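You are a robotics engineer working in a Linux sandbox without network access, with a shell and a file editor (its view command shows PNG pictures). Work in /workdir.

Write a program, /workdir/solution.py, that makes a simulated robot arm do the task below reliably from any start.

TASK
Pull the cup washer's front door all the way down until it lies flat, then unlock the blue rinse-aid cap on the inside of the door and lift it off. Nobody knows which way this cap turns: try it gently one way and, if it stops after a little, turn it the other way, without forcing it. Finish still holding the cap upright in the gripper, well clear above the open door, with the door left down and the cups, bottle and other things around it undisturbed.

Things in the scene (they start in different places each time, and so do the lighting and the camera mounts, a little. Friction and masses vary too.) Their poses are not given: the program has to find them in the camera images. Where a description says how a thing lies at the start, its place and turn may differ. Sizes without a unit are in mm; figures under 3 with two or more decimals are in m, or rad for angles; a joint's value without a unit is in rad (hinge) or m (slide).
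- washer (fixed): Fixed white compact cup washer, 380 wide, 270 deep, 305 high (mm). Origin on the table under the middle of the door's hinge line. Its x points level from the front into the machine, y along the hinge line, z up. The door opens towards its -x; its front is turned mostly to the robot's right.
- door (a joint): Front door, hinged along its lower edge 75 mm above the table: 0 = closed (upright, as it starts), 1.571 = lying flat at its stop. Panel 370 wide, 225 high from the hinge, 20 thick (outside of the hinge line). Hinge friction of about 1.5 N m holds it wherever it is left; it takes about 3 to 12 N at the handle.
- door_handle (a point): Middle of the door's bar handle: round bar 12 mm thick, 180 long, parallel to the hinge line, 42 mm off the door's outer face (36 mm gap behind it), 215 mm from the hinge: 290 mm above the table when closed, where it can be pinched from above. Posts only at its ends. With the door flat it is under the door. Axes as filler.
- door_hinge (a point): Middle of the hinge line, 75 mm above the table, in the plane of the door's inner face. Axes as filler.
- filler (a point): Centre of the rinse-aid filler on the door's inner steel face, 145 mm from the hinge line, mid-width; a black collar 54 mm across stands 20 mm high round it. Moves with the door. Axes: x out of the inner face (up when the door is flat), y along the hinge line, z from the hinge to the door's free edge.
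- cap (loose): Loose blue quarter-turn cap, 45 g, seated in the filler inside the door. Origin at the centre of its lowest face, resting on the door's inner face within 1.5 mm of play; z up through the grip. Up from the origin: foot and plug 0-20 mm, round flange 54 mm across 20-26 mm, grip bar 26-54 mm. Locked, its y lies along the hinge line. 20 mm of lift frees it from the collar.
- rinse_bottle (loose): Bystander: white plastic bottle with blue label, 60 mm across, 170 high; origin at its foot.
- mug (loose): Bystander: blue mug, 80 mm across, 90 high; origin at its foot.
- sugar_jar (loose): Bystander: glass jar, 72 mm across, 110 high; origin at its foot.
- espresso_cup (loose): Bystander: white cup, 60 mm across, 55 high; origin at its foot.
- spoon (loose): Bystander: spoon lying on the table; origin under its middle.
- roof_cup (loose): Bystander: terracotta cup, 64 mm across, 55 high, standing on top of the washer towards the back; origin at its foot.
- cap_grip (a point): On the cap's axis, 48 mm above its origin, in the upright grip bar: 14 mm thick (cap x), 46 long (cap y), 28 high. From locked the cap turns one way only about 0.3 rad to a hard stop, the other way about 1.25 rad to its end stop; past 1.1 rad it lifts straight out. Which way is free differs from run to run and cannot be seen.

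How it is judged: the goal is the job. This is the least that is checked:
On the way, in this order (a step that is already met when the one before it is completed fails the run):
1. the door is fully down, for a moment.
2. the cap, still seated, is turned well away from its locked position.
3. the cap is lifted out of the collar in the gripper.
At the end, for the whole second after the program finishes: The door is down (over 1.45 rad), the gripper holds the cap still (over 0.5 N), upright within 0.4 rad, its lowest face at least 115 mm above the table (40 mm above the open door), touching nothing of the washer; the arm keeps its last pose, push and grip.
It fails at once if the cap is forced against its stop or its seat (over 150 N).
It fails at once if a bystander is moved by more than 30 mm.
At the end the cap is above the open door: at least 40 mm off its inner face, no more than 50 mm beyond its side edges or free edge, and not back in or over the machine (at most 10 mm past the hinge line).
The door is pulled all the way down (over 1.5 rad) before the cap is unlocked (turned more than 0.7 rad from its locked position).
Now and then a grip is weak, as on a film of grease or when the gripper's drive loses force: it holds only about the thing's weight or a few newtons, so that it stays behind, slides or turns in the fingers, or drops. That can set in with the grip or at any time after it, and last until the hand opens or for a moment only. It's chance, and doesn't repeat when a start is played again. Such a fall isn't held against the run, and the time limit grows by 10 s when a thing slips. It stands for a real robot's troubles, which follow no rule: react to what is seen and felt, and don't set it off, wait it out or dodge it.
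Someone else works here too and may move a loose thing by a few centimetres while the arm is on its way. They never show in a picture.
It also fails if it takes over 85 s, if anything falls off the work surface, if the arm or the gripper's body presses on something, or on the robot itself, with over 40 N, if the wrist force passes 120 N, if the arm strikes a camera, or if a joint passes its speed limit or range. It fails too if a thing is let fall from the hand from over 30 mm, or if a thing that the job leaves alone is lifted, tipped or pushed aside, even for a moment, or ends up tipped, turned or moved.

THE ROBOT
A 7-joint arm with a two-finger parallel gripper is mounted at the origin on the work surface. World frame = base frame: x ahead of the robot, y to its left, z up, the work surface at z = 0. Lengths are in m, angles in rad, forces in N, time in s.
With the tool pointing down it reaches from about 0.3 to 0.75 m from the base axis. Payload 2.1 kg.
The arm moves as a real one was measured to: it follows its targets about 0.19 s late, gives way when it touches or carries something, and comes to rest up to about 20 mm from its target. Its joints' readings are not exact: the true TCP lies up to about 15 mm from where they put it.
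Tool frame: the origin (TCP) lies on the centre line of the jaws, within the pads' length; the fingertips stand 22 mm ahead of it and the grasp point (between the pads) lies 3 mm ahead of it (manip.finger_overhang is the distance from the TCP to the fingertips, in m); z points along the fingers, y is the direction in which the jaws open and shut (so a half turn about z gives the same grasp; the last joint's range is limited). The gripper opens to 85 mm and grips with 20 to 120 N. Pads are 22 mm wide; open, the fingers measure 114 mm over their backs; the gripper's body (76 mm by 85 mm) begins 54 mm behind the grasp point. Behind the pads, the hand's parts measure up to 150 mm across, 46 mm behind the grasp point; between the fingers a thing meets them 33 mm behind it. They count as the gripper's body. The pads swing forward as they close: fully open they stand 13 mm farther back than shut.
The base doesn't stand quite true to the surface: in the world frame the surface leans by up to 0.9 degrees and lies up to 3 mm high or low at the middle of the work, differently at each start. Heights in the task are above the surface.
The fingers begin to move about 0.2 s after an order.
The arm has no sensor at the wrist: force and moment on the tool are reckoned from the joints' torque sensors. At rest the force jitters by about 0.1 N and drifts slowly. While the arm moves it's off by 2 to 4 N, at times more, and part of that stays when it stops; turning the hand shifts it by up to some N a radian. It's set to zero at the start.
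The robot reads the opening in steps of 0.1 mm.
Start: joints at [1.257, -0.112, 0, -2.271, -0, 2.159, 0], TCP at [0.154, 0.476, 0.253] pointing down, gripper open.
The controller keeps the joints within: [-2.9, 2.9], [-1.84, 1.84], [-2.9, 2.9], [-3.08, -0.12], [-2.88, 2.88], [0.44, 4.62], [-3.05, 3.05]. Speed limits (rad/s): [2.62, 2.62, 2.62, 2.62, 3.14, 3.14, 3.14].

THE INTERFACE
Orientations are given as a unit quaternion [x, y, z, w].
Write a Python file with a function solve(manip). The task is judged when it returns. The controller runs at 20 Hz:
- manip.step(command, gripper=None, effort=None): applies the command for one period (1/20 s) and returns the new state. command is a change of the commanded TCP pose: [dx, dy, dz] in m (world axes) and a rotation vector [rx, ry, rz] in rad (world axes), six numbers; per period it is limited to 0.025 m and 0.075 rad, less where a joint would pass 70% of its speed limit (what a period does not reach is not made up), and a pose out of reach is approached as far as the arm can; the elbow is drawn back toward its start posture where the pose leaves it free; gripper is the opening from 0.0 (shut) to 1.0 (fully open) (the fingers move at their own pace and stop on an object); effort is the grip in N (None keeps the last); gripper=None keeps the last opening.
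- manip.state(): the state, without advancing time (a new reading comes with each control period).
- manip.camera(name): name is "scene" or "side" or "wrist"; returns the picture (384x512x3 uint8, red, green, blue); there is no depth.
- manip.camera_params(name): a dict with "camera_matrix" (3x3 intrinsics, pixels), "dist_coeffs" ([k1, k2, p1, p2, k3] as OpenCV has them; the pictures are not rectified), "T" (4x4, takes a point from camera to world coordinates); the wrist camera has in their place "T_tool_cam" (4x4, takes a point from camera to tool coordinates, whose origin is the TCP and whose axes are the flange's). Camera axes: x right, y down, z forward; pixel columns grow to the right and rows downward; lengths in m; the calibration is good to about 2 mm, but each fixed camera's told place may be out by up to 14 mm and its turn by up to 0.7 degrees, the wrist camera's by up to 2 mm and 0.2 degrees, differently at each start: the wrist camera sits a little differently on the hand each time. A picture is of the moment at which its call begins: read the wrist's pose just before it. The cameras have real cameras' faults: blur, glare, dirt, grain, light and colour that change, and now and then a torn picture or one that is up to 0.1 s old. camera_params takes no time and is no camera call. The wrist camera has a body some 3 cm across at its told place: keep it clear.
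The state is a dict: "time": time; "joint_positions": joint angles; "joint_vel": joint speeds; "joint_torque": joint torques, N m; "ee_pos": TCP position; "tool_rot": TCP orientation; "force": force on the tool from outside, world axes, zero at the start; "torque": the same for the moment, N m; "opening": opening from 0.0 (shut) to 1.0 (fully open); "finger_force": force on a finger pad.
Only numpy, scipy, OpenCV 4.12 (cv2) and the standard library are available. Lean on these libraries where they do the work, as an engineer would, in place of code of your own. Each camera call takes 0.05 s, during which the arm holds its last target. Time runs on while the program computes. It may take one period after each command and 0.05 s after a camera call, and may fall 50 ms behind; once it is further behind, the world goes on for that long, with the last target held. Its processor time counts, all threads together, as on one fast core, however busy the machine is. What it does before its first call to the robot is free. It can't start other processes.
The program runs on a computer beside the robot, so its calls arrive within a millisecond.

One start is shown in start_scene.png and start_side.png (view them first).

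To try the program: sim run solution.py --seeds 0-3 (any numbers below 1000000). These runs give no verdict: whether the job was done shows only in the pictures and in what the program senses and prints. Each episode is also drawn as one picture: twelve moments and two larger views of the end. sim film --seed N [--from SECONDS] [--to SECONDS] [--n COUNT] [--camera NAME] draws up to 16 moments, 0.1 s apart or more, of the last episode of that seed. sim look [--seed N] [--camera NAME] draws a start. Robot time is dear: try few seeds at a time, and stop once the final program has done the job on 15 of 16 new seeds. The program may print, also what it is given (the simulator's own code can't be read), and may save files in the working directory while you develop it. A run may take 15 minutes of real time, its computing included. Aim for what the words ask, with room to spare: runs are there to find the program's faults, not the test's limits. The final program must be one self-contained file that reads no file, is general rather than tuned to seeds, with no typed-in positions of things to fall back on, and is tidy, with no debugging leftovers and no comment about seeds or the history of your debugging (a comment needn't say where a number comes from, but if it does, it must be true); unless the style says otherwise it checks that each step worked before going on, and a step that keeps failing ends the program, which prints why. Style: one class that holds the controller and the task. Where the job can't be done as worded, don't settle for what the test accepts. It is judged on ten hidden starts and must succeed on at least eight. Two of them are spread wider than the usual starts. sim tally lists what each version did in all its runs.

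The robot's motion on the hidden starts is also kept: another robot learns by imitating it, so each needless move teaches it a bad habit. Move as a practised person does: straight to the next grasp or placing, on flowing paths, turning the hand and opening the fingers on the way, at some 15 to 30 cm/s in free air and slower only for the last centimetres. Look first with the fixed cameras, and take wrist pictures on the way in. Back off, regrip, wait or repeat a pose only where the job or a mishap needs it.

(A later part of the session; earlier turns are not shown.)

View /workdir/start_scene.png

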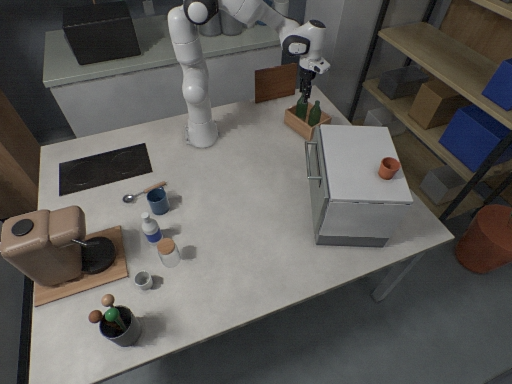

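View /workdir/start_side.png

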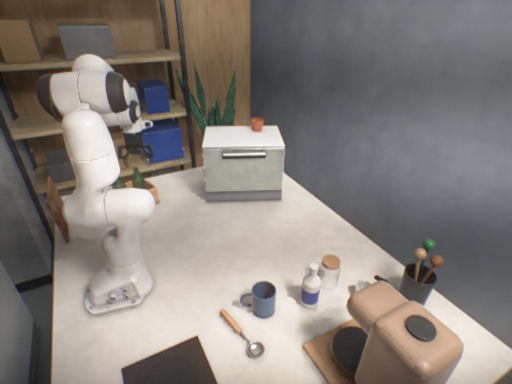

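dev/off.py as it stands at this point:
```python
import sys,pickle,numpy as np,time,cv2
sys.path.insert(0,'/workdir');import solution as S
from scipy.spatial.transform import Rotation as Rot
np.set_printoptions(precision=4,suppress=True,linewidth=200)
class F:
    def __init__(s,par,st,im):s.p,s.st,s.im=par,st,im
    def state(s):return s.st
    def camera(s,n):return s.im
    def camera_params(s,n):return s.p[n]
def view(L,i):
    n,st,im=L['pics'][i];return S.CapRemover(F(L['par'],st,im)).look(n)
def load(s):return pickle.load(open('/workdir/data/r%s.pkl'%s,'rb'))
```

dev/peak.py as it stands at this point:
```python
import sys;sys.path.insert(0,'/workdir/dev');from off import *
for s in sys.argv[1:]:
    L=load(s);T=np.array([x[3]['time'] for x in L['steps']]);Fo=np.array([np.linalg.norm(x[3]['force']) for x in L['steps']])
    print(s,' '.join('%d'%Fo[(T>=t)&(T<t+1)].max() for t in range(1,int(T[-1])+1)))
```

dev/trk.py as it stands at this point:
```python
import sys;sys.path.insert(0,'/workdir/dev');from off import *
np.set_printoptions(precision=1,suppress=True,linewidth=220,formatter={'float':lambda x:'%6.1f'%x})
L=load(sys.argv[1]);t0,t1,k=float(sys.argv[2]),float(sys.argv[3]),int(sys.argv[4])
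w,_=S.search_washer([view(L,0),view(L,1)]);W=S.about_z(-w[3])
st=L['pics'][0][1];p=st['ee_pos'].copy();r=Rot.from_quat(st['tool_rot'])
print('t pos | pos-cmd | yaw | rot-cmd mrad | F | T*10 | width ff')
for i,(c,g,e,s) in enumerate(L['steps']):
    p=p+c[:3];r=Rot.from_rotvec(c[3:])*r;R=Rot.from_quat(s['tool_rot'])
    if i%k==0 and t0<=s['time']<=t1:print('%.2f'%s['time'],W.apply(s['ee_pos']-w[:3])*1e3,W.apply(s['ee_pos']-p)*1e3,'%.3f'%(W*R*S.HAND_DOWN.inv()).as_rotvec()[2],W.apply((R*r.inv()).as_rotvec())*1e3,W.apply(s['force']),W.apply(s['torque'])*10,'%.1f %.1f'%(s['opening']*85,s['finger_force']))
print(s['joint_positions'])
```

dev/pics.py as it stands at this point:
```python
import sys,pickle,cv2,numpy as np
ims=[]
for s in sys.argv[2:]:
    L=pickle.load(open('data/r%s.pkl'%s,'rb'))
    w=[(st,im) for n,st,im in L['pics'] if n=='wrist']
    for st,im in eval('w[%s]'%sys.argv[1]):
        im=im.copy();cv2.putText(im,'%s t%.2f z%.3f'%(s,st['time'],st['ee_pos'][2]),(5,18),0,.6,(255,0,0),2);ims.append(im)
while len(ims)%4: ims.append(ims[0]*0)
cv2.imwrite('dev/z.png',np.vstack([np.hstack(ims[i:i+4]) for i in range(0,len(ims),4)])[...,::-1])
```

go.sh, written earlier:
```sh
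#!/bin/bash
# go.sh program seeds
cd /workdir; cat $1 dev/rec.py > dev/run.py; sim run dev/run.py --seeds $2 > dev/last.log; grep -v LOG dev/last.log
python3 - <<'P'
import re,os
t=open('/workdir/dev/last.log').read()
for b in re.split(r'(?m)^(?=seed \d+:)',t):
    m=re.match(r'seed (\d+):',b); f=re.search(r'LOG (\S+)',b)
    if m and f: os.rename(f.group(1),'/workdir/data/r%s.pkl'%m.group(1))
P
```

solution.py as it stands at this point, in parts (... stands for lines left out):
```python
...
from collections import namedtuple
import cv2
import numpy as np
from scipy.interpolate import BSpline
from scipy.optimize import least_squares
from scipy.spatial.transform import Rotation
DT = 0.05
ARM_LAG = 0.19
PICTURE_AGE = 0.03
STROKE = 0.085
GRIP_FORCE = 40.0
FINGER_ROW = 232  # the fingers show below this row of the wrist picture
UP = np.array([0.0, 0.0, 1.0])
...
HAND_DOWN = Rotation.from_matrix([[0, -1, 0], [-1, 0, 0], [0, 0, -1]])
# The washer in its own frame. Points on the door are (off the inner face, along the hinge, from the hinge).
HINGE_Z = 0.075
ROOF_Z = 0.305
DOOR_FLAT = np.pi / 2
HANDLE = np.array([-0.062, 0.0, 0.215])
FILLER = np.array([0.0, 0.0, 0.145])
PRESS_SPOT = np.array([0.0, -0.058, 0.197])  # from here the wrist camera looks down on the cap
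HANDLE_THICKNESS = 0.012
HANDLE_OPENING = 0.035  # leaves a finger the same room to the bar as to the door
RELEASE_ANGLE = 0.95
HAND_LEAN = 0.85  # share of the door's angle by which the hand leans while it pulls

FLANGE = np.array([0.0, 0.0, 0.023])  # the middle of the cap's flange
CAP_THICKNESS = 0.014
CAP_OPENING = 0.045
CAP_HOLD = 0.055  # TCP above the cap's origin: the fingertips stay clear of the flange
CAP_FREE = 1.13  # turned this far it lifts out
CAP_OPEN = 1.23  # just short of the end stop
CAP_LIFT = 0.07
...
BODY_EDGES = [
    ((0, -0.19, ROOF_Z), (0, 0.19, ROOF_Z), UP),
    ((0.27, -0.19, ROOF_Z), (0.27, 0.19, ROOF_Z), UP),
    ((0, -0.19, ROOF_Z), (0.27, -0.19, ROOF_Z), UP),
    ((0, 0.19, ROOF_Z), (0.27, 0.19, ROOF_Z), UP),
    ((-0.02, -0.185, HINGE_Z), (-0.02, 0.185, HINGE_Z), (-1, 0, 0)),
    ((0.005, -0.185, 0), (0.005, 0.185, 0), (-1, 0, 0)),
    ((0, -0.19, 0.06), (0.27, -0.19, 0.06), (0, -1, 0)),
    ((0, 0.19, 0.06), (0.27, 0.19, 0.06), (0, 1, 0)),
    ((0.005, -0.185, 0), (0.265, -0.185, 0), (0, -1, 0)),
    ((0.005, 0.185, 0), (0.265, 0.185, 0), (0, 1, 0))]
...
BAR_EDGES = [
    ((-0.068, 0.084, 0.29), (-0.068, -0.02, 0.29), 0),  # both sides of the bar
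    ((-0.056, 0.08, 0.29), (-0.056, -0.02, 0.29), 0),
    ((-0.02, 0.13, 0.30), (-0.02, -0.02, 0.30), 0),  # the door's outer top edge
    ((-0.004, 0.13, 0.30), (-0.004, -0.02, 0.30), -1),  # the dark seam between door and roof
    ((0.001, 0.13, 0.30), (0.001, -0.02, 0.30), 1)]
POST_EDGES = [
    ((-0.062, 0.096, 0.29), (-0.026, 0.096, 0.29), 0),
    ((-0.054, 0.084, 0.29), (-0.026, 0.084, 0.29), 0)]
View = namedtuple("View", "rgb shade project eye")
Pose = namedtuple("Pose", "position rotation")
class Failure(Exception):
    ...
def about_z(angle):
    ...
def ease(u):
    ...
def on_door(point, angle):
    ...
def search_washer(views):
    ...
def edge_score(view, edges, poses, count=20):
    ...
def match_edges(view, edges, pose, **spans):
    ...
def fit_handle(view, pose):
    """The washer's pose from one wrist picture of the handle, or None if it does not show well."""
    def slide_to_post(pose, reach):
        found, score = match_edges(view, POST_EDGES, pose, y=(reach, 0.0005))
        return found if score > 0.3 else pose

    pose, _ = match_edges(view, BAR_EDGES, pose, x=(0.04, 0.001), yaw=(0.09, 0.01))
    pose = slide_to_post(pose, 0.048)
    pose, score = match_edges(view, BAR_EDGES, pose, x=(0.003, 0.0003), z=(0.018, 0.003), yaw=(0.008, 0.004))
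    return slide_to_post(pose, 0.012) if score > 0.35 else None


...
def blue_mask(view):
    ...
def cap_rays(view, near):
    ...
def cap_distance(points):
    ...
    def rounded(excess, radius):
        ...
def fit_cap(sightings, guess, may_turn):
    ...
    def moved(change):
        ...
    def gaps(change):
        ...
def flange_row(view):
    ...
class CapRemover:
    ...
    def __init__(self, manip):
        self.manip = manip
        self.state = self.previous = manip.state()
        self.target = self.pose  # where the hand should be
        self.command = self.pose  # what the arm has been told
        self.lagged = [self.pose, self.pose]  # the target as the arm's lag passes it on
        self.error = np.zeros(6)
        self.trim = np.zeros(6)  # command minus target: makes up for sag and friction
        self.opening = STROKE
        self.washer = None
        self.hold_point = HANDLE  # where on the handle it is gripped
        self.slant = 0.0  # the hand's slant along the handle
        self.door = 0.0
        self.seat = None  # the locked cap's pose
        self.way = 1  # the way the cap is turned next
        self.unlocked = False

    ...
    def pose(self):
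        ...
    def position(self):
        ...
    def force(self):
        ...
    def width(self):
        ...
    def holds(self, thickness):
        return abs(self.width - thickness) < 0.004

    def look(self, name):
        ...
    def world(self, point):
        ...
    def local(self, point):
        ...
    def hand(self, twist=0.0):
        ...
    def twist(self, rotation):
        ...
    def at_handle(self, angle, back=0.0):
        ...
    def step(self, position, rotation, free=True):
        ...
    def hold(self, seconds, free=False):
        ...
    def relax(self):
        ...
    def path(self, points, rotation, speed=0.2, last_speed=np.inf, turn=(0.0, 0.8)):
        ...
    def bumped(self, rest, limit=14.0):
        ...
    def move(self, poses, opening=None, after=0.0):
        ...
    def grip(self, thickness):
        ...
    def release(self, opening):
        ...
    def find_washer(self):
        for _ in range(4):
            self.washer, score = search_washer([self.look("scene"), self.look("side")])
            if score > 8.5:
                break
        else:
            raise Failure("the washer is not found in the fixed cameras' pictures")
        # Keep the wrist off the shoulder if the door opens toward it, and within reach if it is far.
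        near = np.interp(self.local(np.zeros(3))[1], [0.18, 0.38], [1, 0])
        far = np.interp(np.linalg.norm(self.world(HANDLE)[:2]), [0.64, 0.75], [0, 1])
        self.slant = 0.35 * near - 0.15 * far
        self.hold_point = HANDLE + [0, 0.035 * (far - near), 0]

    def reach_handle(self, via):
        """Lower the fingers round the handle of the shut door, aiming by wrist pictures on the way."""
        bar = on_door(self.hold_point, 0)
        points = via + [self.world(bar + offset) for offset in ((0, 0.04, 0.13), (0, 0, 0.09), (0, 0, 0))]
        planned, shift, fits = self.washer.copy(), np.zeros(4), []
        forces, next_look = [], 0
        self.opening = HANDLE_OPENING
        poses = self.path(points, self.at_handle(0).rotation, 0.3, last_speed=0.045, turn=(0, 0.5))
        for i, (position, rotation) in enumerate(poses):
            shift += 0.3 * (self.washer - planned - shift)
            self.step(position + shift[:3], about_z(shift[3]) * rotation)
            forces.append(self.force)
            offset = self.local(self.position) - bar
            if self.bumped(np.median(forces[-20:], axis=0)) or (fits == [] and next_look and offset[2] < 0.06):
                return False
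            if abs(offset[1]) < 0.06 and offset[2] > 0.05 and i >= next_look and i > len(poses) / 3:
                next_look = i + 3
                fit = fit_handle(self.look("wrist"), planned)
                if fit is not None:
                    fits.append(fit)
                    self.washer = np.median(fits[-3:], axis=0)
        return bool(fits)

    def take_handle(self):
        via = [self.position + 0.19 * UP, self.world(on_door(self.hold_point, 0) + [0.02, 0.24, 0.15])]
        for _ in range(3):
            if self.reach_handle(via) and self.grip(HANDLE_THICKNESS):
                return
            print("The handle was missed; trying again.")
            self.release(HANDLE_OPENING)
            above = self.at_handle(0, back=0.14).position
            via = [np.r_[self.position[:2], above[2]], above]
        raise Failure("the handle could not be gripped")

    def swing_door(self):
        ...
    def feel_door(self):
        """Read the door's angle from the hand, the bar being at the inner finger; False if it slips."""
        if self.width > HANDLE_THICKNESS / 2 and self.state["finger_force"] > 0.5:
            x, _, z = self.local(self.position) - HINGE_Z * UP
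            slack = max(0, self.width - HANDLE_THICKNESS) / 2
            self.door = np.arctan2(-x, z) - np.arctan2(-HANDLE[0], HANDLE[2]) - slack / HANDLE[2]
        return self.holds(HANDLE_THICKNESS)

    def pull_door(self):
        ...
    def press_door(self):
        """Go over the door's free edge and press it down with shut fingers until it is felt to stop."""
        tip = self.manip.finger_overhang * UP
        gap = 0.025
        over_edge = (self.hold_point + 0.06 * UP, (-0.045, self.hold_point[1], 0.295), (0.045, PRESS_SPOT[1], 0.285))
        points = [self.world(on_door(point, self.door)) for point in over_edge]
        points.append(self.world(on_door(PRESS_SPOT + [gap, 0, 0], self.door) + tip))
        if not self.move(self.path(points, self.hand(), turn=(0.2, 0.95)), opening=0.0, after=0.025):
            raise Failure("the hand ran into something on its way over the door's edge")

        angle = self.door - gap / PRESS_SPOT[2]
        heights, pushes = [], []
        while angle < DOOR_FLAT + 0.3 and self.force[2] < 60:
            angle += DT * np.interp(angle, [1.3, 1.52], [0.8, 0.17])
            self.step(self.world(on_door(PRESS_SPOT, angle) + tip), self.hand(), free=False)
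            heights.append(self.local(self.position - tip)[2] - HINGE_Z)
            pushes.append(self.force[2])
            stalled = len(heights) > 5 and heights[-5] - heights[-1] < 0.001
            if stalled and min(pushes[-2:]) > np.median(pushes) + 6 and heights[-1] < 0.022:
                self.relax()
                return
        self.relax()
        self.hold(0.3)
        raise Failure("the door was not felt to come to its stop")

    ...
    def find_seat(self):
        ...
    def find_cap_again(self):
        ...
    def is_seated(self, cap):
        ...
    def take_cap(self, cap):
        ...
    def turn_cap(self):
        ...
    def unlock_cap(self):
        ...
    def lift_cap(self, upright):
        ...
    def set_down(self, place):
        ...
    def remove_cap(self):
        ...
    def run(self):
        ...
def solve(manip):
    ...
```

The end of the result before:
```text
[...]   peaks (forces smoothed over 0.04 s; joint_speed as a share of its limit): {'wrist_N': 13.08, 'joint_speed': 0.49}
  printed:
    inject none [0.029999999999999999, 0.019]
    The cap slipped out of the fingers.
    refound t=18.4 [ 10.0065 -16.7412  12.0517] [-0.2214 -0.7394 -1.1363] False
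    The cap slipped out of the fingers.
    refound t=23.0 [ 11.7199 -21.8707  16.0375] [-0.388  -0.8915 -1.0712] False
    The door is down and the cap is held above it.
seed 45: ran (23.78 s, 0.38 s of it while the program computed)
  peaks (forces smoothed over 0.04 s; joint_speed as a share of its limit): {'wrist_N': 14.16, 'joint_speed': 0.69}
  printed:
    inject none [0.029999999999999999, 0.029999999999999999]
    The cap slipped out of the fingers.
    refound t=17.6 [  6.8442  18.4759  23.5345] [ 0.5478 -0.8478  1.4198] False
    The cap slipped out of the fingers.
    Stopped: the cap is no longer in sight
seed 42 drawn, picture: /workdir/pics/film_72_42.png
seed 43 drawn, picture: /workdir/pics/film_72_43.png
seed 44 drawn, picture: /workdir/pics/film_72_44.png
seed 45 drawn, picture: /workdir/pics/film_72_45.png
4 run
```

```bash
cd /workdir; (cat solution.py; cat <<'E'

_fh=fit_handle; _st={'first':True}
def fit_handle(v,p):
    q=_fh(v,p)
    if not _st['first'] or q is None: return q
    return None if p[1]>.3 else q+np.r_[about_z(q[3]).apply([.022,0,0]),0]
_rel=CapRemover.release
def _r(s,o): _st['first']=False; _rel(s,o)
CapRemover.release=_r
E
) > dev/inj_run.py; dev/go.sh dev/inj_run.py 11;  dev/go.sh dev/inj_run.py 19; python3 - <<'E'
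import sys;sys.path.insert(0,'dev');from off import *
np.set_printoptions(precision=2)
for s in (11,19):
    L=load(s);Q=np.array([x[3]['joint_positions'] for x in L['steps']]);print(s,Q.min(0),Q.max(0))
E
python3 dev/peak.py 11 19; sim film --seed 19 --from 2 --to 15 --n 16 --camera side
```

```text
seed 11: stopped at 8.05 s: the arm or the gripper's body pressed on something with over 40 N (gripper body on door_c3) (8.05 s, 0.15 s of it while the program computed)
  peaks (forces smoothed over 0.04 s; joint_speed as a share of its limit): {'wrist_N': 23.56, 'joint_speed': 0.34}
  printed:
    The handle was missed; trying again.
seed 11 drawn, picture: /workdir/pics/film_73_11.png
1 run
seed 19: ran (18.94 s, 0.19 s of it while the program computed)
  peaks (forces smoothed over 0.04 s; joint_speed as a share of its limit): {'wrist_N': 15.06, 'joint_speed': 0.57}
  printed:
    The handle was missed; trying again.
    The door is down and the cap is held above it.
seed 19 drawn, picture: /workdir/pics/film_74_19.png
1 run
11 [ 0.43 -0.42 -0.31 -2.53 -0.    1.62 -0.  ] [ 1.26 -0.08  0.   -1.85  0.37  2.28  1.18]
19 [ 0.17 -0.45 -0.49 -2.72 -0.    1.6  -0.64] [ 1.26  0.08  0.18 -1.75  1.19  2.56  1.19]
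11 2 3 2 26 4 10 39 15
19 2 2 3 3 4 8 9 9 3 6 9 15 3 2 4 3 2
picture: /workdir/pics/part_1_19.png
```

```bash
cd /workdir; python3 dev/trk.py 11 3 9 1 | awk 'NR%2==1'; python3 dev/pics.py : 11; sim film --seed 11 --from 6.5 --to 8.05 --n 8 --camera scene
```

View /workdir/dev/z.png

View /workdir/pics/film_73_11.png

```text
t pos | pos-cmd | yaw | rot-cmd mrad | F | T*10 | width ff
3.05 [ -65.4   17.4  397.4] [ -20.7   24.5   17.2] -0.029 [   8.6    9.6   -8.8] [   0.5    0.7    0.7] [  -3.4    0.1    0.9] 34.9 0.0
3.20 [ -56.9    1.8  383.2] [ -21.6   16.3   18.0] -0.032 [  -5.3   15.7   -6.0] [  -0.2    0.8    1.6] [  -3.9   -0.8    0.2] 34.9 0.0
3.30 [ -48.9   -4.1  371.8] [ -16.3   14.9   19.5] -0.034 [ -15.0   24.3   -5.3] [  -0.3    1.0    0.6] [  -2.7   -1.0   -0.1] 34.9 0.0
3.45 [ -40.1  -10.9  354.0] [  -6.3   12.0   11.3] -0.037 [ -10.6   32.5   -6.5] [   2.3    0.4    1.0] [  -3.2   -1.0    1.2] 34.9 0.0
3.60 [ -37.2  -18.5  341.7] [  -3.3    6.5    5.7] -0.038 [  -7.4   39.0   -9.2] [  -0.3    0.1    0.9] [  -3.4   -1.3   -0.3] 34.9 0.0
3.70 [ -36.9  -22.6  337.2] [  -2.9    1.5    7.7] -0.039 [  -7.2   41.7  -11.7] [   0.8    1.0    1.0] [  -3.3   -0.9    0.7] 34.9 0.0
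3.85 [ -36.8  -24.9  331.9] [  -3.0   -1.5   11.0] -0.037 [  -8.5   35.7  -12.4] [   0.9   -0.2    1.1] [  -2.9   -0.5    0.6] 34.9 0.0
3.95 [ -36.5  -24.4  327.8] [  -2.9   -0.9   14.9] -0.036 [  -9.1   33.1  -12.0] [   1.4    1.1    1.9] [  -3.3   -0.7    0.9] 34.9 0.0
4.05 [ -35.8  -24.0  322.5] [  -2.1    0.1   16.9] -0.034 [ -11.2   29.8  -11.3] [  -5.9    2.9   24.8] [  11.6   12.1    3.4] 34.9 13.7
4.15 [ -36.1  -24.0  322.6] [  -2.3    0.2   26.2] -0.032 [ -12.6   23.3   -9.5] [  -4.0    3.0   17.4] [   8.6    7.5    2.4] 34.9 8.3
4.25 [ -36.2  -24.1  322.3] [  -2.5    0.1   36.0] -0.030 [ -10.4   16.0   -8.2] [  -5.1    3.9   21.5] [  12.4   10.4    3.3] 34.9 10.2
4.35 [ -36.2  -24.1  321.9] [  -2.4    0.9   18.7] -0.029 [  -9.7   15.4   -5.1] [  -6.8    4.4   25.4] [  16.2   12.8    4.0] 34.9 12.2
4.45 [ -36.6  -24.1  322.7] [  -2.7    0.9   19.4] -0.029 [ -11.0   12.0   -5.3] [  -2.0    2.7   10.2] [   5.9    3.5    1.6] 34.9 3.9
4.55 [ -36.5  -24.0  322.5] [  -2.7    1.0   19.2] -0.029 [ -11.4   12.4   -5.2] [  -2.2    1.8   13.2] [   5.6    4.0    1.9] 34.9 6.0
4.65 [ -36.5  -24.0  322.6] [  -2.6    1.0   19.3] -0.028 [ -12.0   12.6   -5.2] [  -2.2    1.8   12.3] [   4.6    4.2    1.8] 34.9 5.4
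4.75 [ -36.5  -24.0  322.6] [  -2.7    1.0   16.8] -0.029 [ -12.4   12.9   -5.3] [  -1.5    1.5   12.3] [   4.6    3.4    1.7] 34.9 5.3
4.85 [ -36.5  -24.0  322.6] [  -2.7    1.1    7.7] -0.029 [ -14.1   11.3   -5.3] [  -1.6    1.5   11.6] [   4.4    3.1    1.7] 34.9 5.0
4.95 [ -36.4  -24.1  322.9] [  -2.6    1.0  -10.9] -0.029 [ -15.9    9.3   -5.5] [  -2.1    2.1    7.9] [   4.5    5.4    2.0] 34.9 3.3
5.05 [ -36.4  -23.9  324.5] [  -2.4    0.9  -37.9] -0.028 [ -16.1    8.5   -5.1] [   0.8   -0.0   -0.1] [  -3.2   -0.3    0.5] 34.9 0.0
5.15 [ -36.1  -23.5  333.6] [  -2.1    0.8  -65.1] -0.025 [ -11.3   11.2   -1.6] [   0.5    0.9   -1.4] [  -2.8   -0.3    0.4] 34.9 0.0
5.25 [ -34.9  -23.9  356.2] [  -0.6   -6.5  -73.2] -0.019 [  -4.6   13.7    6.6] [   0.9    0.5   -0.5] [  -3.4   -0.6    0.6] 34.9 0.0
5.35 [ -33.3  -23.4  388.7] [   1.2  -27.8  -25.5] -0.016 [  -4.4    7.7   13.0] [  -0.3    0.1    2.0] [  -4.0   -0.6    0.0] 34.9 0.0
5.50 [ -30.4   -9.8  415.7] [  11.4   -9.9   33.5] -0.017 [ -17.2  -12.0   11.1] [  -0.1    1.3    3.2] [  -1.6   -0.4   -0.0] 34.9 0.0
5.60 [ -31.8   -0.6  408.5] [  20.5   11.3   55.0] -0.015 [ -11.9   -7.4   14.3] [   0.6    1.9    4.0] [  -0.8   -1.1   -0.1] 34.9 0.0
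5.75 [ -41.0   -4.3  372.5] [  16.8   13.6   34.3] -0.033 [   9.0   18.2   -9.5] [   0.8    0.1    0.9] [  -3.1   -0.6    0.4] 34.9 0.0
5.90 [ -51.4  -14.1  341.4] [   7.8    5.4   14.5] -0.037 [  21.0   29.1  -21.5] [  -0.6   -0.8    0.6] [  -4.4   -0.7   -0.1] 34.9 0.0
6.00 [ -55.5  -17.4  330.1] [   2.1    0.8   13.9] -0.035 [  23.9   28.2  -21.7] [   0.8    0.1    1.8] [  -4.4   -0.2    1.1] 34.9 0.0
6.15 [ -55.8  -18.2  318.8] [   2.1    0.9   16.2] -0.032 [  16.3   18.8  -21.5] [   0.6    2.2    1.8] [  -3.6   -0.6    0.7] 34.9 0.0
6.25 [ -55.9  -17.8  311.8] [   2.7    2.9   20.2] -0.029 [  12.8   14.7  -21.2] [   0.8    1.5    1.7] [  -3.2   -0.7    0.5] 34.9 0.0
6.35 [ -56.7  -17.3  302.8] [   2.1    4.8   20.2] -0.026 [  10.6   11.8  -19.6] [   0.0    1.2    1.5] [  -3.0   -0.7    0.2] 34.9 0.0
6.45 [ -57.6  -17.4  292.8] [   0.9    5.9   16.5] -0.024 [  10.2   12.1  -17.8] [   0.5    1.2    2.0] [  -3.4   -0.6    0.5] 34.9 0.0
6.55 [ -58.4  -18.3  283.6] [  -0.4    5.8   11.3] -0.023 [  10.7   15.1  -16.7] [   1.0    2.0    1.5] [  -3.4   -0.7    0.9] 34.9 0.0
6.65 [ -58.2  -19.9  279.4] [  -0.8    4.2    9.3] -0.020 [   8.6   15.2  -14.3] [   0.4    3.3    6.4] [   0.2   -0.0    2.0] 34.9 0.0
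6.75 [ -58.1  -21.0  279.2] [  -0.7    2.4   13.3] -0.019 [   3.7   10.1  -12.5] [  -1.3    4.2    6.9] [   3.2    1.8    2.3] 34.9 0.0
6.85 [ -58.1  -21.0  279.2] [  -0.9    2.0   16.0] -0.018 [   1.7    8.3  -10.8] [  -2.2    4.0    8.4] [   3.7    3.5    2.6] 34.9 0.0
6.95 [ -57.7  -21.3  278.7] [  -0.7    1.6   18.1] -0.018 [  -1.1    6.1  -10.2] [   1.6    2.2    1.5] [  -2.2   -0.9    1.0] 29.1 0.0
7.05 [ -57.6  -20.7  272.8] [  -0.5    1.9   13.1] -0.018 [  -2.5    7.2   -9.8] [   6.7    2.6    3.1] [  -1.1  -14.4   -1.5] 14.3 2.3
7.15 [ -55.8  -21.1  270.6] [   1.3    1.5   10.9] -0.015 [  -6.3    6.9   -7.0] [   0.4    4.3    9.7] [   6.1    0.5    1.9] 8.1 24.3
7.25 [ -55.9  -21.1  270.5] [  13.2    1.8   14.8] -0.015 [  -5.9   55.3   -7.1] [   1.0    4.8   10.5] [   6.1   -0.1    1.7] 8.1 24.3
7.35 [ -55.8  -21.1  270.4] [  21.7    1.6   17.8] -0.012 [  -4.2   72.5   -4.7] [   4.0    5.0   11.7] [   9.8   -6.3    0.2] 8.1 24.1
7.45 [ -56.9  -21.0  269.9] [  30.4    1.5   21.5] -0.008 [  -3.0   82.4   -3.0] [   3.9    5.5   12.7] [  10.9   -5.9    0.4] 8.1 24.1
7.55 [ -62.5  -20.8  267.9] [  35.7    1.5   24.8] -0.004 [  -0.2   95.1   -2.1] [   2.6    6.0   14.1] [  12.3   -5.0    0.6] 8.1 24.2
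7.65 [ -71.5  -20.5  264.4] [  38.5    1.5   27.9] -0.001 [   4.4  105.4   -0.6] [   2.7    6.0   14.8] [  14.0   -4.8    2.5] 8.1 24.2
7.75 [ -82.8  -20.2  259.3] [  39.3    1.7   30.6] 0.004 [   9.5  112.5    1.3] [   0.6    6.9   13.9] [  16.0   -4.7    2.8] 8.1 24.3
7.85 [ -95.6  -19.8  252.6] [  38.7    1.8   32.8] 0.009 [  14.3  116.7    3.6] [   1.9    6.8   11.9] [  16.9   -4.8    4.9] 8.1 24.3
7.95 [-109.0  -19.4  244.2] [  37.0    2.0   34.4] 0.014 [  18.1  117.7    6.1] [   1.9    7.6   10.5] [  12.6   -7.1    4.8] 8.1 24.4
[   0.4   -0.3   -0.2   -2.5    0.4    2.3    0.4]
picture: /workdir/pics/part_2_11.png
```

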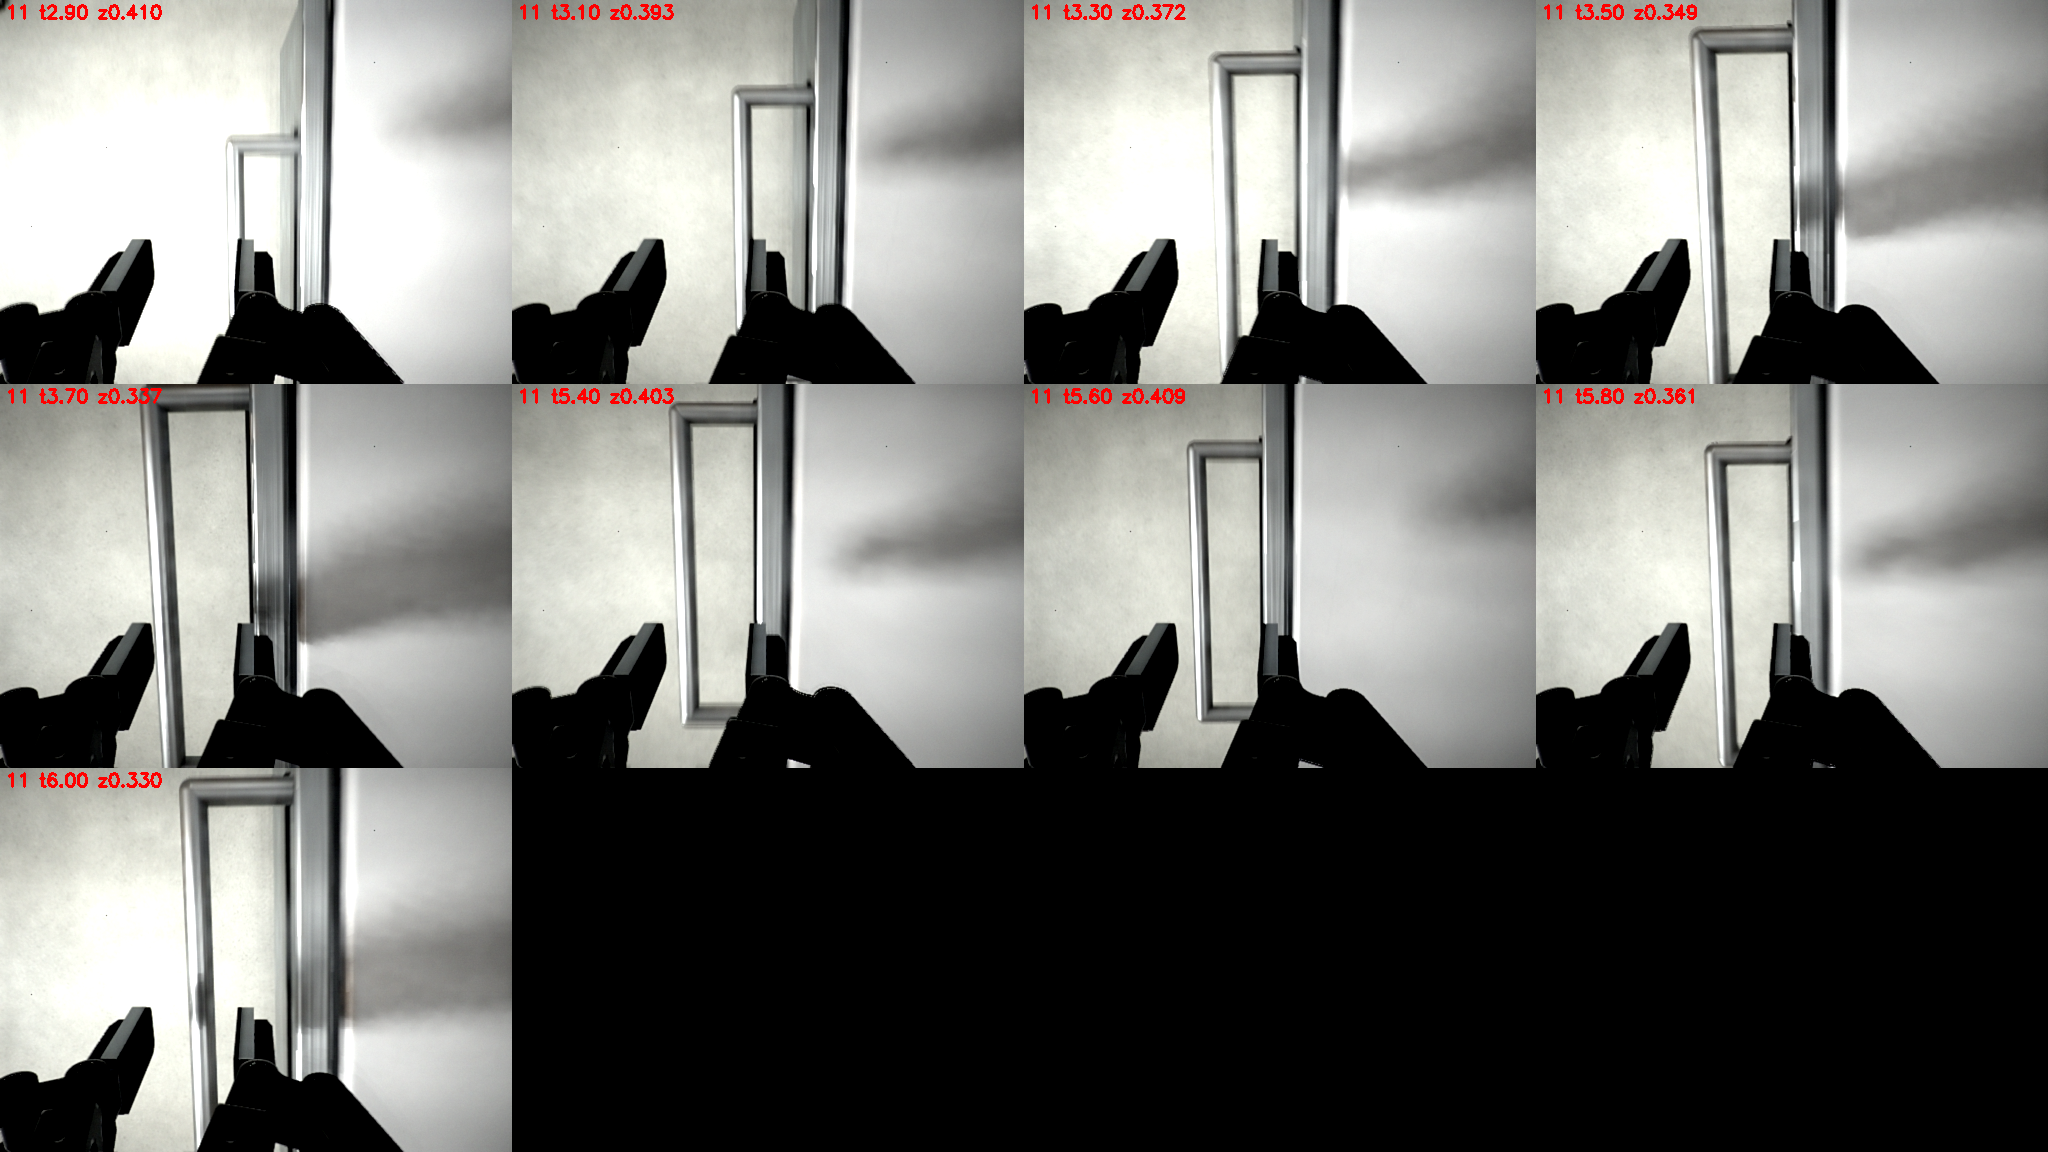

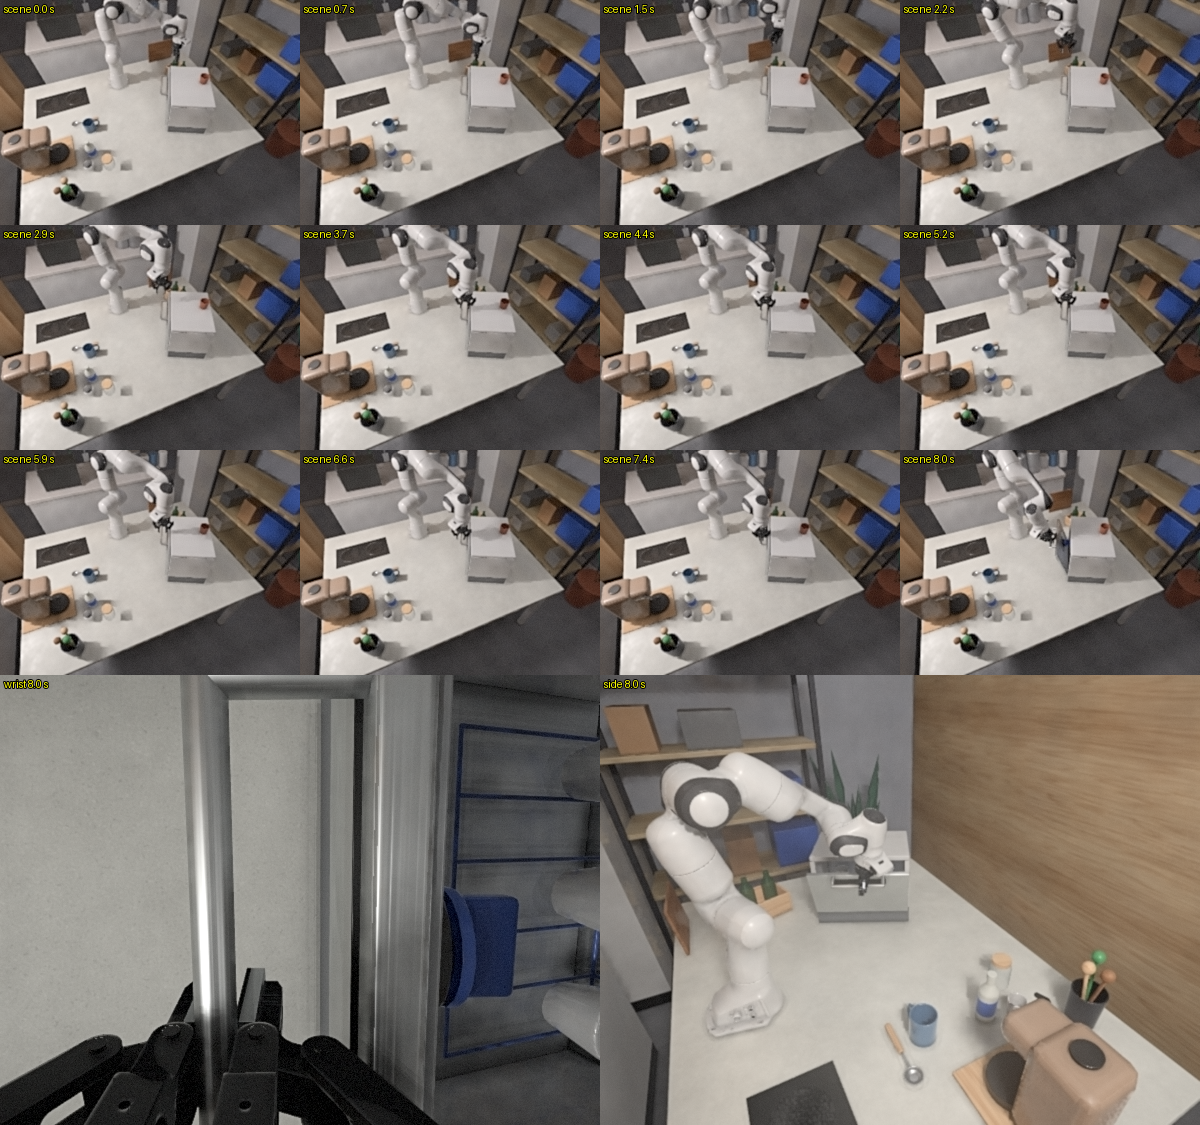

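```bash
cd /workdir; python3 - <<'E'
s=open('solution.py').read()
def rep(a,b):
    global s
    assert s.count(a)==1,a
    s=s.replace(a,b)
rep("HANDLE_THICKNESS = 0.012\n","HANDLE_THICKNESS = 0.012\nHANDLE_HOLD = 0.008  # TCP above the bar: keeps the finger linkage off the door's top edge\n")
rep("HANDLE + [0, 0.035 * (far - near), 0]","HANDLE + [0, 0.035 * (far - near), HANDLE_HOLD]")
rep("self.hold_point = HANDLE  # where on the handle it is gripped","self.hold_point = HANDLE  # the TCP's place on the door while it holds the handle")
rep("np.arctan2(-HANDLE[0], HANDLE[2]) - slack / HANDLE[2]","np.arctan2(-HANDLE[0], self.hold_point[2]) - slack / HANDLE[2]")
rep("z=(0.018, 0.003)","z=(0.012, 0.003)")
rep("fit_handle(self.look(\"wrist\"), planned)","fit_handle(self.look(\"wrist\"), planned * [1, 1, 0, 1])")
rep("abs(self.width - thickness) < 0.004","abs(self.width - thickness) < 0.003")
rep(" and i > len(poses) / 3:",":")
rep("(fits == [] and next_look and offset[2] < 0.06)","(next_look and not fits and offset[2] < 0.055)")
rep("offset[2] > 0.05 and","offset[2] > 0.045 and")
rep("((0, 0.04, 0.13), (0, 0, 0.09), (0, 0, 0))","((0, 0.04, 0.125), (0, 0, 0.085), (0, 0, 0))")
rep("[0.02, 0.24, 0.15]","[0.02, 0.24, 0.145]")
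rep('''            above = self.at_handle(0, back=0.14).position
            via = [np.r_[self.position[:2], above[2]], above]
''','''            above = self.world(on_door(self.hold_point, 0) + [0, 0.05, 0.13])
            self.move(self.path([np.r_[self.position[:2], above[2]], above], self.target.rotation))
            via = []
''')
rep("(self.hold_point + 0.06 * UP,","(self.hold_point + 0.052 * UP,")
open('solution.py','w').write(s)
t=open('dev/inj_run.py').read();open('dev/inj_run.py','w').write(s+t[t.index('\n_fh='):])
E
dev/go.sh dev/inj_run.py 11; python3 dev/trk.py 11 6 11 3
```

```text
seed 11: ran (20.82 s, 0.23 s of it while the program computed)
  peaks (forces smoothed over 0.04 s; joint_speed as a share of its limit): {'wrist_N': 21.75, 'joint_speed': 0.56}
  printed:
    The handle was missed; trying again.
    The door is down and the cap is held above it.
seed 11 drawn, picture: /workdir/pics/film_75_11.png
1 run
t pos | pos-cmd | yaw | rot-cmd mrad | F | T*10 | width ff
6.08 [ -33.0   32.0  415.2] [  18.6   10.9    6.2] -0.021 [  -8.8   12.4   20.1] [   1.2    1.4    1.5] [  -2.2   -0.7    0.6] 34.9 0.0
6.28 [ -45.3   22.0  406.1] [  14.7   21.9   17.7] -0.045 [   7.1   26.0  -10.9] [   0.3    1.9    2.4] [  -3.5   -0.5    0.5] 34.9 0.0
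6.47 [ -57.9    2.4  389.7] [   1.2   14.2   30.1] -0.048 [   6.7    5.9  -23.5] [   0.2    0.5    1.0] [  -3.3    0.3    0.8] 34.9 0.0
6.67 [ -59.5   -8.0  362.2] [  -1.6   10.0   25.3] -0.043 [   8.5    4.7  -22.1] [   0.2    1.7    0.3] [  -3.0   -0.3    0.6] 34.9 0.0
6.88 [ -56.1  -13.1  336.2] [   2.7    9.4   14.6] -0.037 [  14.7   18.1  -19.4] [   1.8    1.3   -0.3] [  -2.8   -0.5    1.0] 34.9 0.0
7.08 [ -56.3  -18.3  320.1] [   3.2    5.2    9.4] -0.032 [  14.7   20.3  -21.6] [   1.7    1.4    1.1] [  -3.5   -0.6    1.0] 34.9 0.0
7.22 [ -57.6  -20.1  312.8] [   1.1    3.2   12.4] -0.027 [  13.9   17.5  -22.4] [   0.2    2.1    1.2] [  -3.3   -0.5    0.7] 34.9 0.0
7.38 [ -58.1  -20.1  304.5] [  -0.3    3.5   14.1] -0.022 [  11.2   13.5  -19.6] [   0.3    0.5    1.5] [  -3.2   -0.5    0.3] 34.9 0.0
7.53 [ -57.7  -19.8  294.7] [  -0.5    4.6   10.5] -0.018 [   9.5   14.3  -16.8] [  -0.1    0.3    1.0] [  -2.8   -0.6   -0.1] 34.9 0.0
7.67 [ -57.3  -20.1  286.7] [  -0.5    4.9   -0.1] -0.017 [   9.4   19.0  -14.6] [   0.4    0.6    1.1] [  -3.1   -0.8    0.3] 34.9 0.0
7.83 [ -57.3  -20.8  285.0] [  -0.8    4.3   -4.9] -0.016 [   9.7   22.8  -13.7] [  -0.1   -0.1    1.0] [  -2.6   -0.7    0.1] 21.7 0.0
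7.97 [ -56.2  -21.2  285.2] [   0.3    3.9   -4.8] -0.015 [   6.5   20.2  -12.5] [  -0.2    2.3    0.2] [   1.2    0.5    0.1] 10.9 43.2
8.12 [ -56.3  -21.3  285.1] [  16.7    4.0    0.4] -0.012 [   7.5   80.2  -10.2] [   2.2    3.5    2.9] [   6.1   -4.3   -1.2] 10.9 43.4
8.28 [ -57.2  -21.2  284.8] [  30.6    3.8    6.0] -0.007 [   9.5   97.5   -7.6] [   4.7    3.3    4.5] [   7.4   -9.3   -2.8] 10.9 43.5
8.43 [ -67.0  -21.0  281.4] [  38.3    3.8   11.3] -0.001 [  13.5  117.4   -5.6] [   4.9    6.7    3.6] [  11.1   -7.6   -1.4] 10.9 43.5
8.57 [ -83.9  -20.6  274.5] [  40.2    3.9   15.8] 0.005 [  21.5  131.2   -2.9] [   5.2    7.5    3.8] [  12.8   -7.6    0.6] 10.9 43.5
8.72 [-103.5  -20.1  264.3] [  39.4    4.1   19.7] 0.012 [  27.3  137.2    0.9] [   4.0    8.3    4.0] [  11.8   -8.5    1.5] 10.9 43.5
8.88 [-123.6  -19.6  251.0] [  36.8    4.3   22.7] 0.021 [  30.0  136.4    4.7] [   3.8    6.4    4.1] [   9.6   -9.5    2.0] 10.9 43.4
9.03 [-143.1  -19.2  234.7] [  32.9    4.4   24.2] 0.029 [  30.2  129.9    7.3] [   4.9    5.6    2.3] [   5.4  -12.5    0.9] 10.9 43.2
9.18 [-160.7  -18.8  216.2] [  28.0    4.6   23.4] 0.035 [  28.5  119.9    8.5] [   8.5    3.5    0.8] [  -0.5  -15.7   -0.6] 10.9 43.0
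9.32 [-173.2  -18.4  200.1] [  25.4    4.9   24.0] 0.042 [  21.1  101.1    7.4] [  13.2   -0.8   -2.6] [ -10.6  -17.9   -7.6] 10.9 42.5
9.47 [-181.9  -18.2  186.5] [  23.6    5.0   24.5] 0.049 [  15.3   78.6    6.6] [  11.4    1.1   -2.6] [  -6.5  -14.3   -5.9] 10.9 42.6
9.62 [-189.4  -17.9  172.9] [  20.4    5.2   21.2] 0.052 [   7.2   58.3    2.7] [  12.0   -0.9   -2.3] [  -7.8  -13.7   -7.4] 10.9 42.5
9.78 [-194.1  -17.5  163.1] [  17.6    5.5   16.5] 0.057 [   4.4   32.2    2.8] [  11.4   -0.8    0.4] [  -8.3  -11.7   -6.9] 10.9 42.6
9.93 [-197.1  -17.3  156.1] [  14.8    5.7    9.8] 0.059 [   1.2   11.8    2.8] [   7.5    0.1    1.5] [  -7.7  -10.8   -7.6] 10.9 42.7
10.07 [-199.2  -17.7  153.5] [  -1.5    3.5   -2.5] 0.059 [   9.6   16.8  -14.3] [  -1.7    3.4    0.8] [  -3.0    9.4   -0.5] 16.8 0.0
10.22 [-200.7  -18.5  152.8] [   0.7    2.6   -6.9] 0.061 [   4.2   22.9  -14.0] [  -1.4    1.5    2.0] [  -3.1    9.1   -0.6] 34.9 0.0
10.38 [-201.3  -18.5  153.6] [  18.8    2.9  -21.8] 0.066 [  -3.0   28.8   -7.8] [   0.4    1.8    0.9] [  -2.8    8.7   -0.4] 34.9 0.0
10.53 [-214.9  -19.1  158.1] [  28.6    3.7  -44.7] 0.077 [   3.2   17.5   15.6] [   0.8    0.8   -0.8] [  -2.3    9.3   -0.1] 34.9 0.0
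10.68 [-238.4  -24.3  177.4] [   2.8    4.7  -57.7] 0.070 [  28.9  -65.9   26.2] [  -2.9   -0.2   -1.7] [  -1.9   10.3   -0.7] 34.9 0.0
10.82 [-245.7  -32.6  211.4] [ -28.2    6.7  -44.5] 0.056 [  33.6 -170.7   18.5] [  -2.9    0.9   -1.0] [  -2.2   10.3   -0.2] 34.9 0.0
10.97 [-226.2  -36.6  246.1] [ -32.3   16.8  -17.2] 0.054 [  31.7 -228.9   34.6] [  -2.4    0.0    1.1] [  -1.6    6.7   -0.8] 14.3 0.0
[   0.3   -0.2    0.1   -2.6    0.0    2.3    2.0]
```

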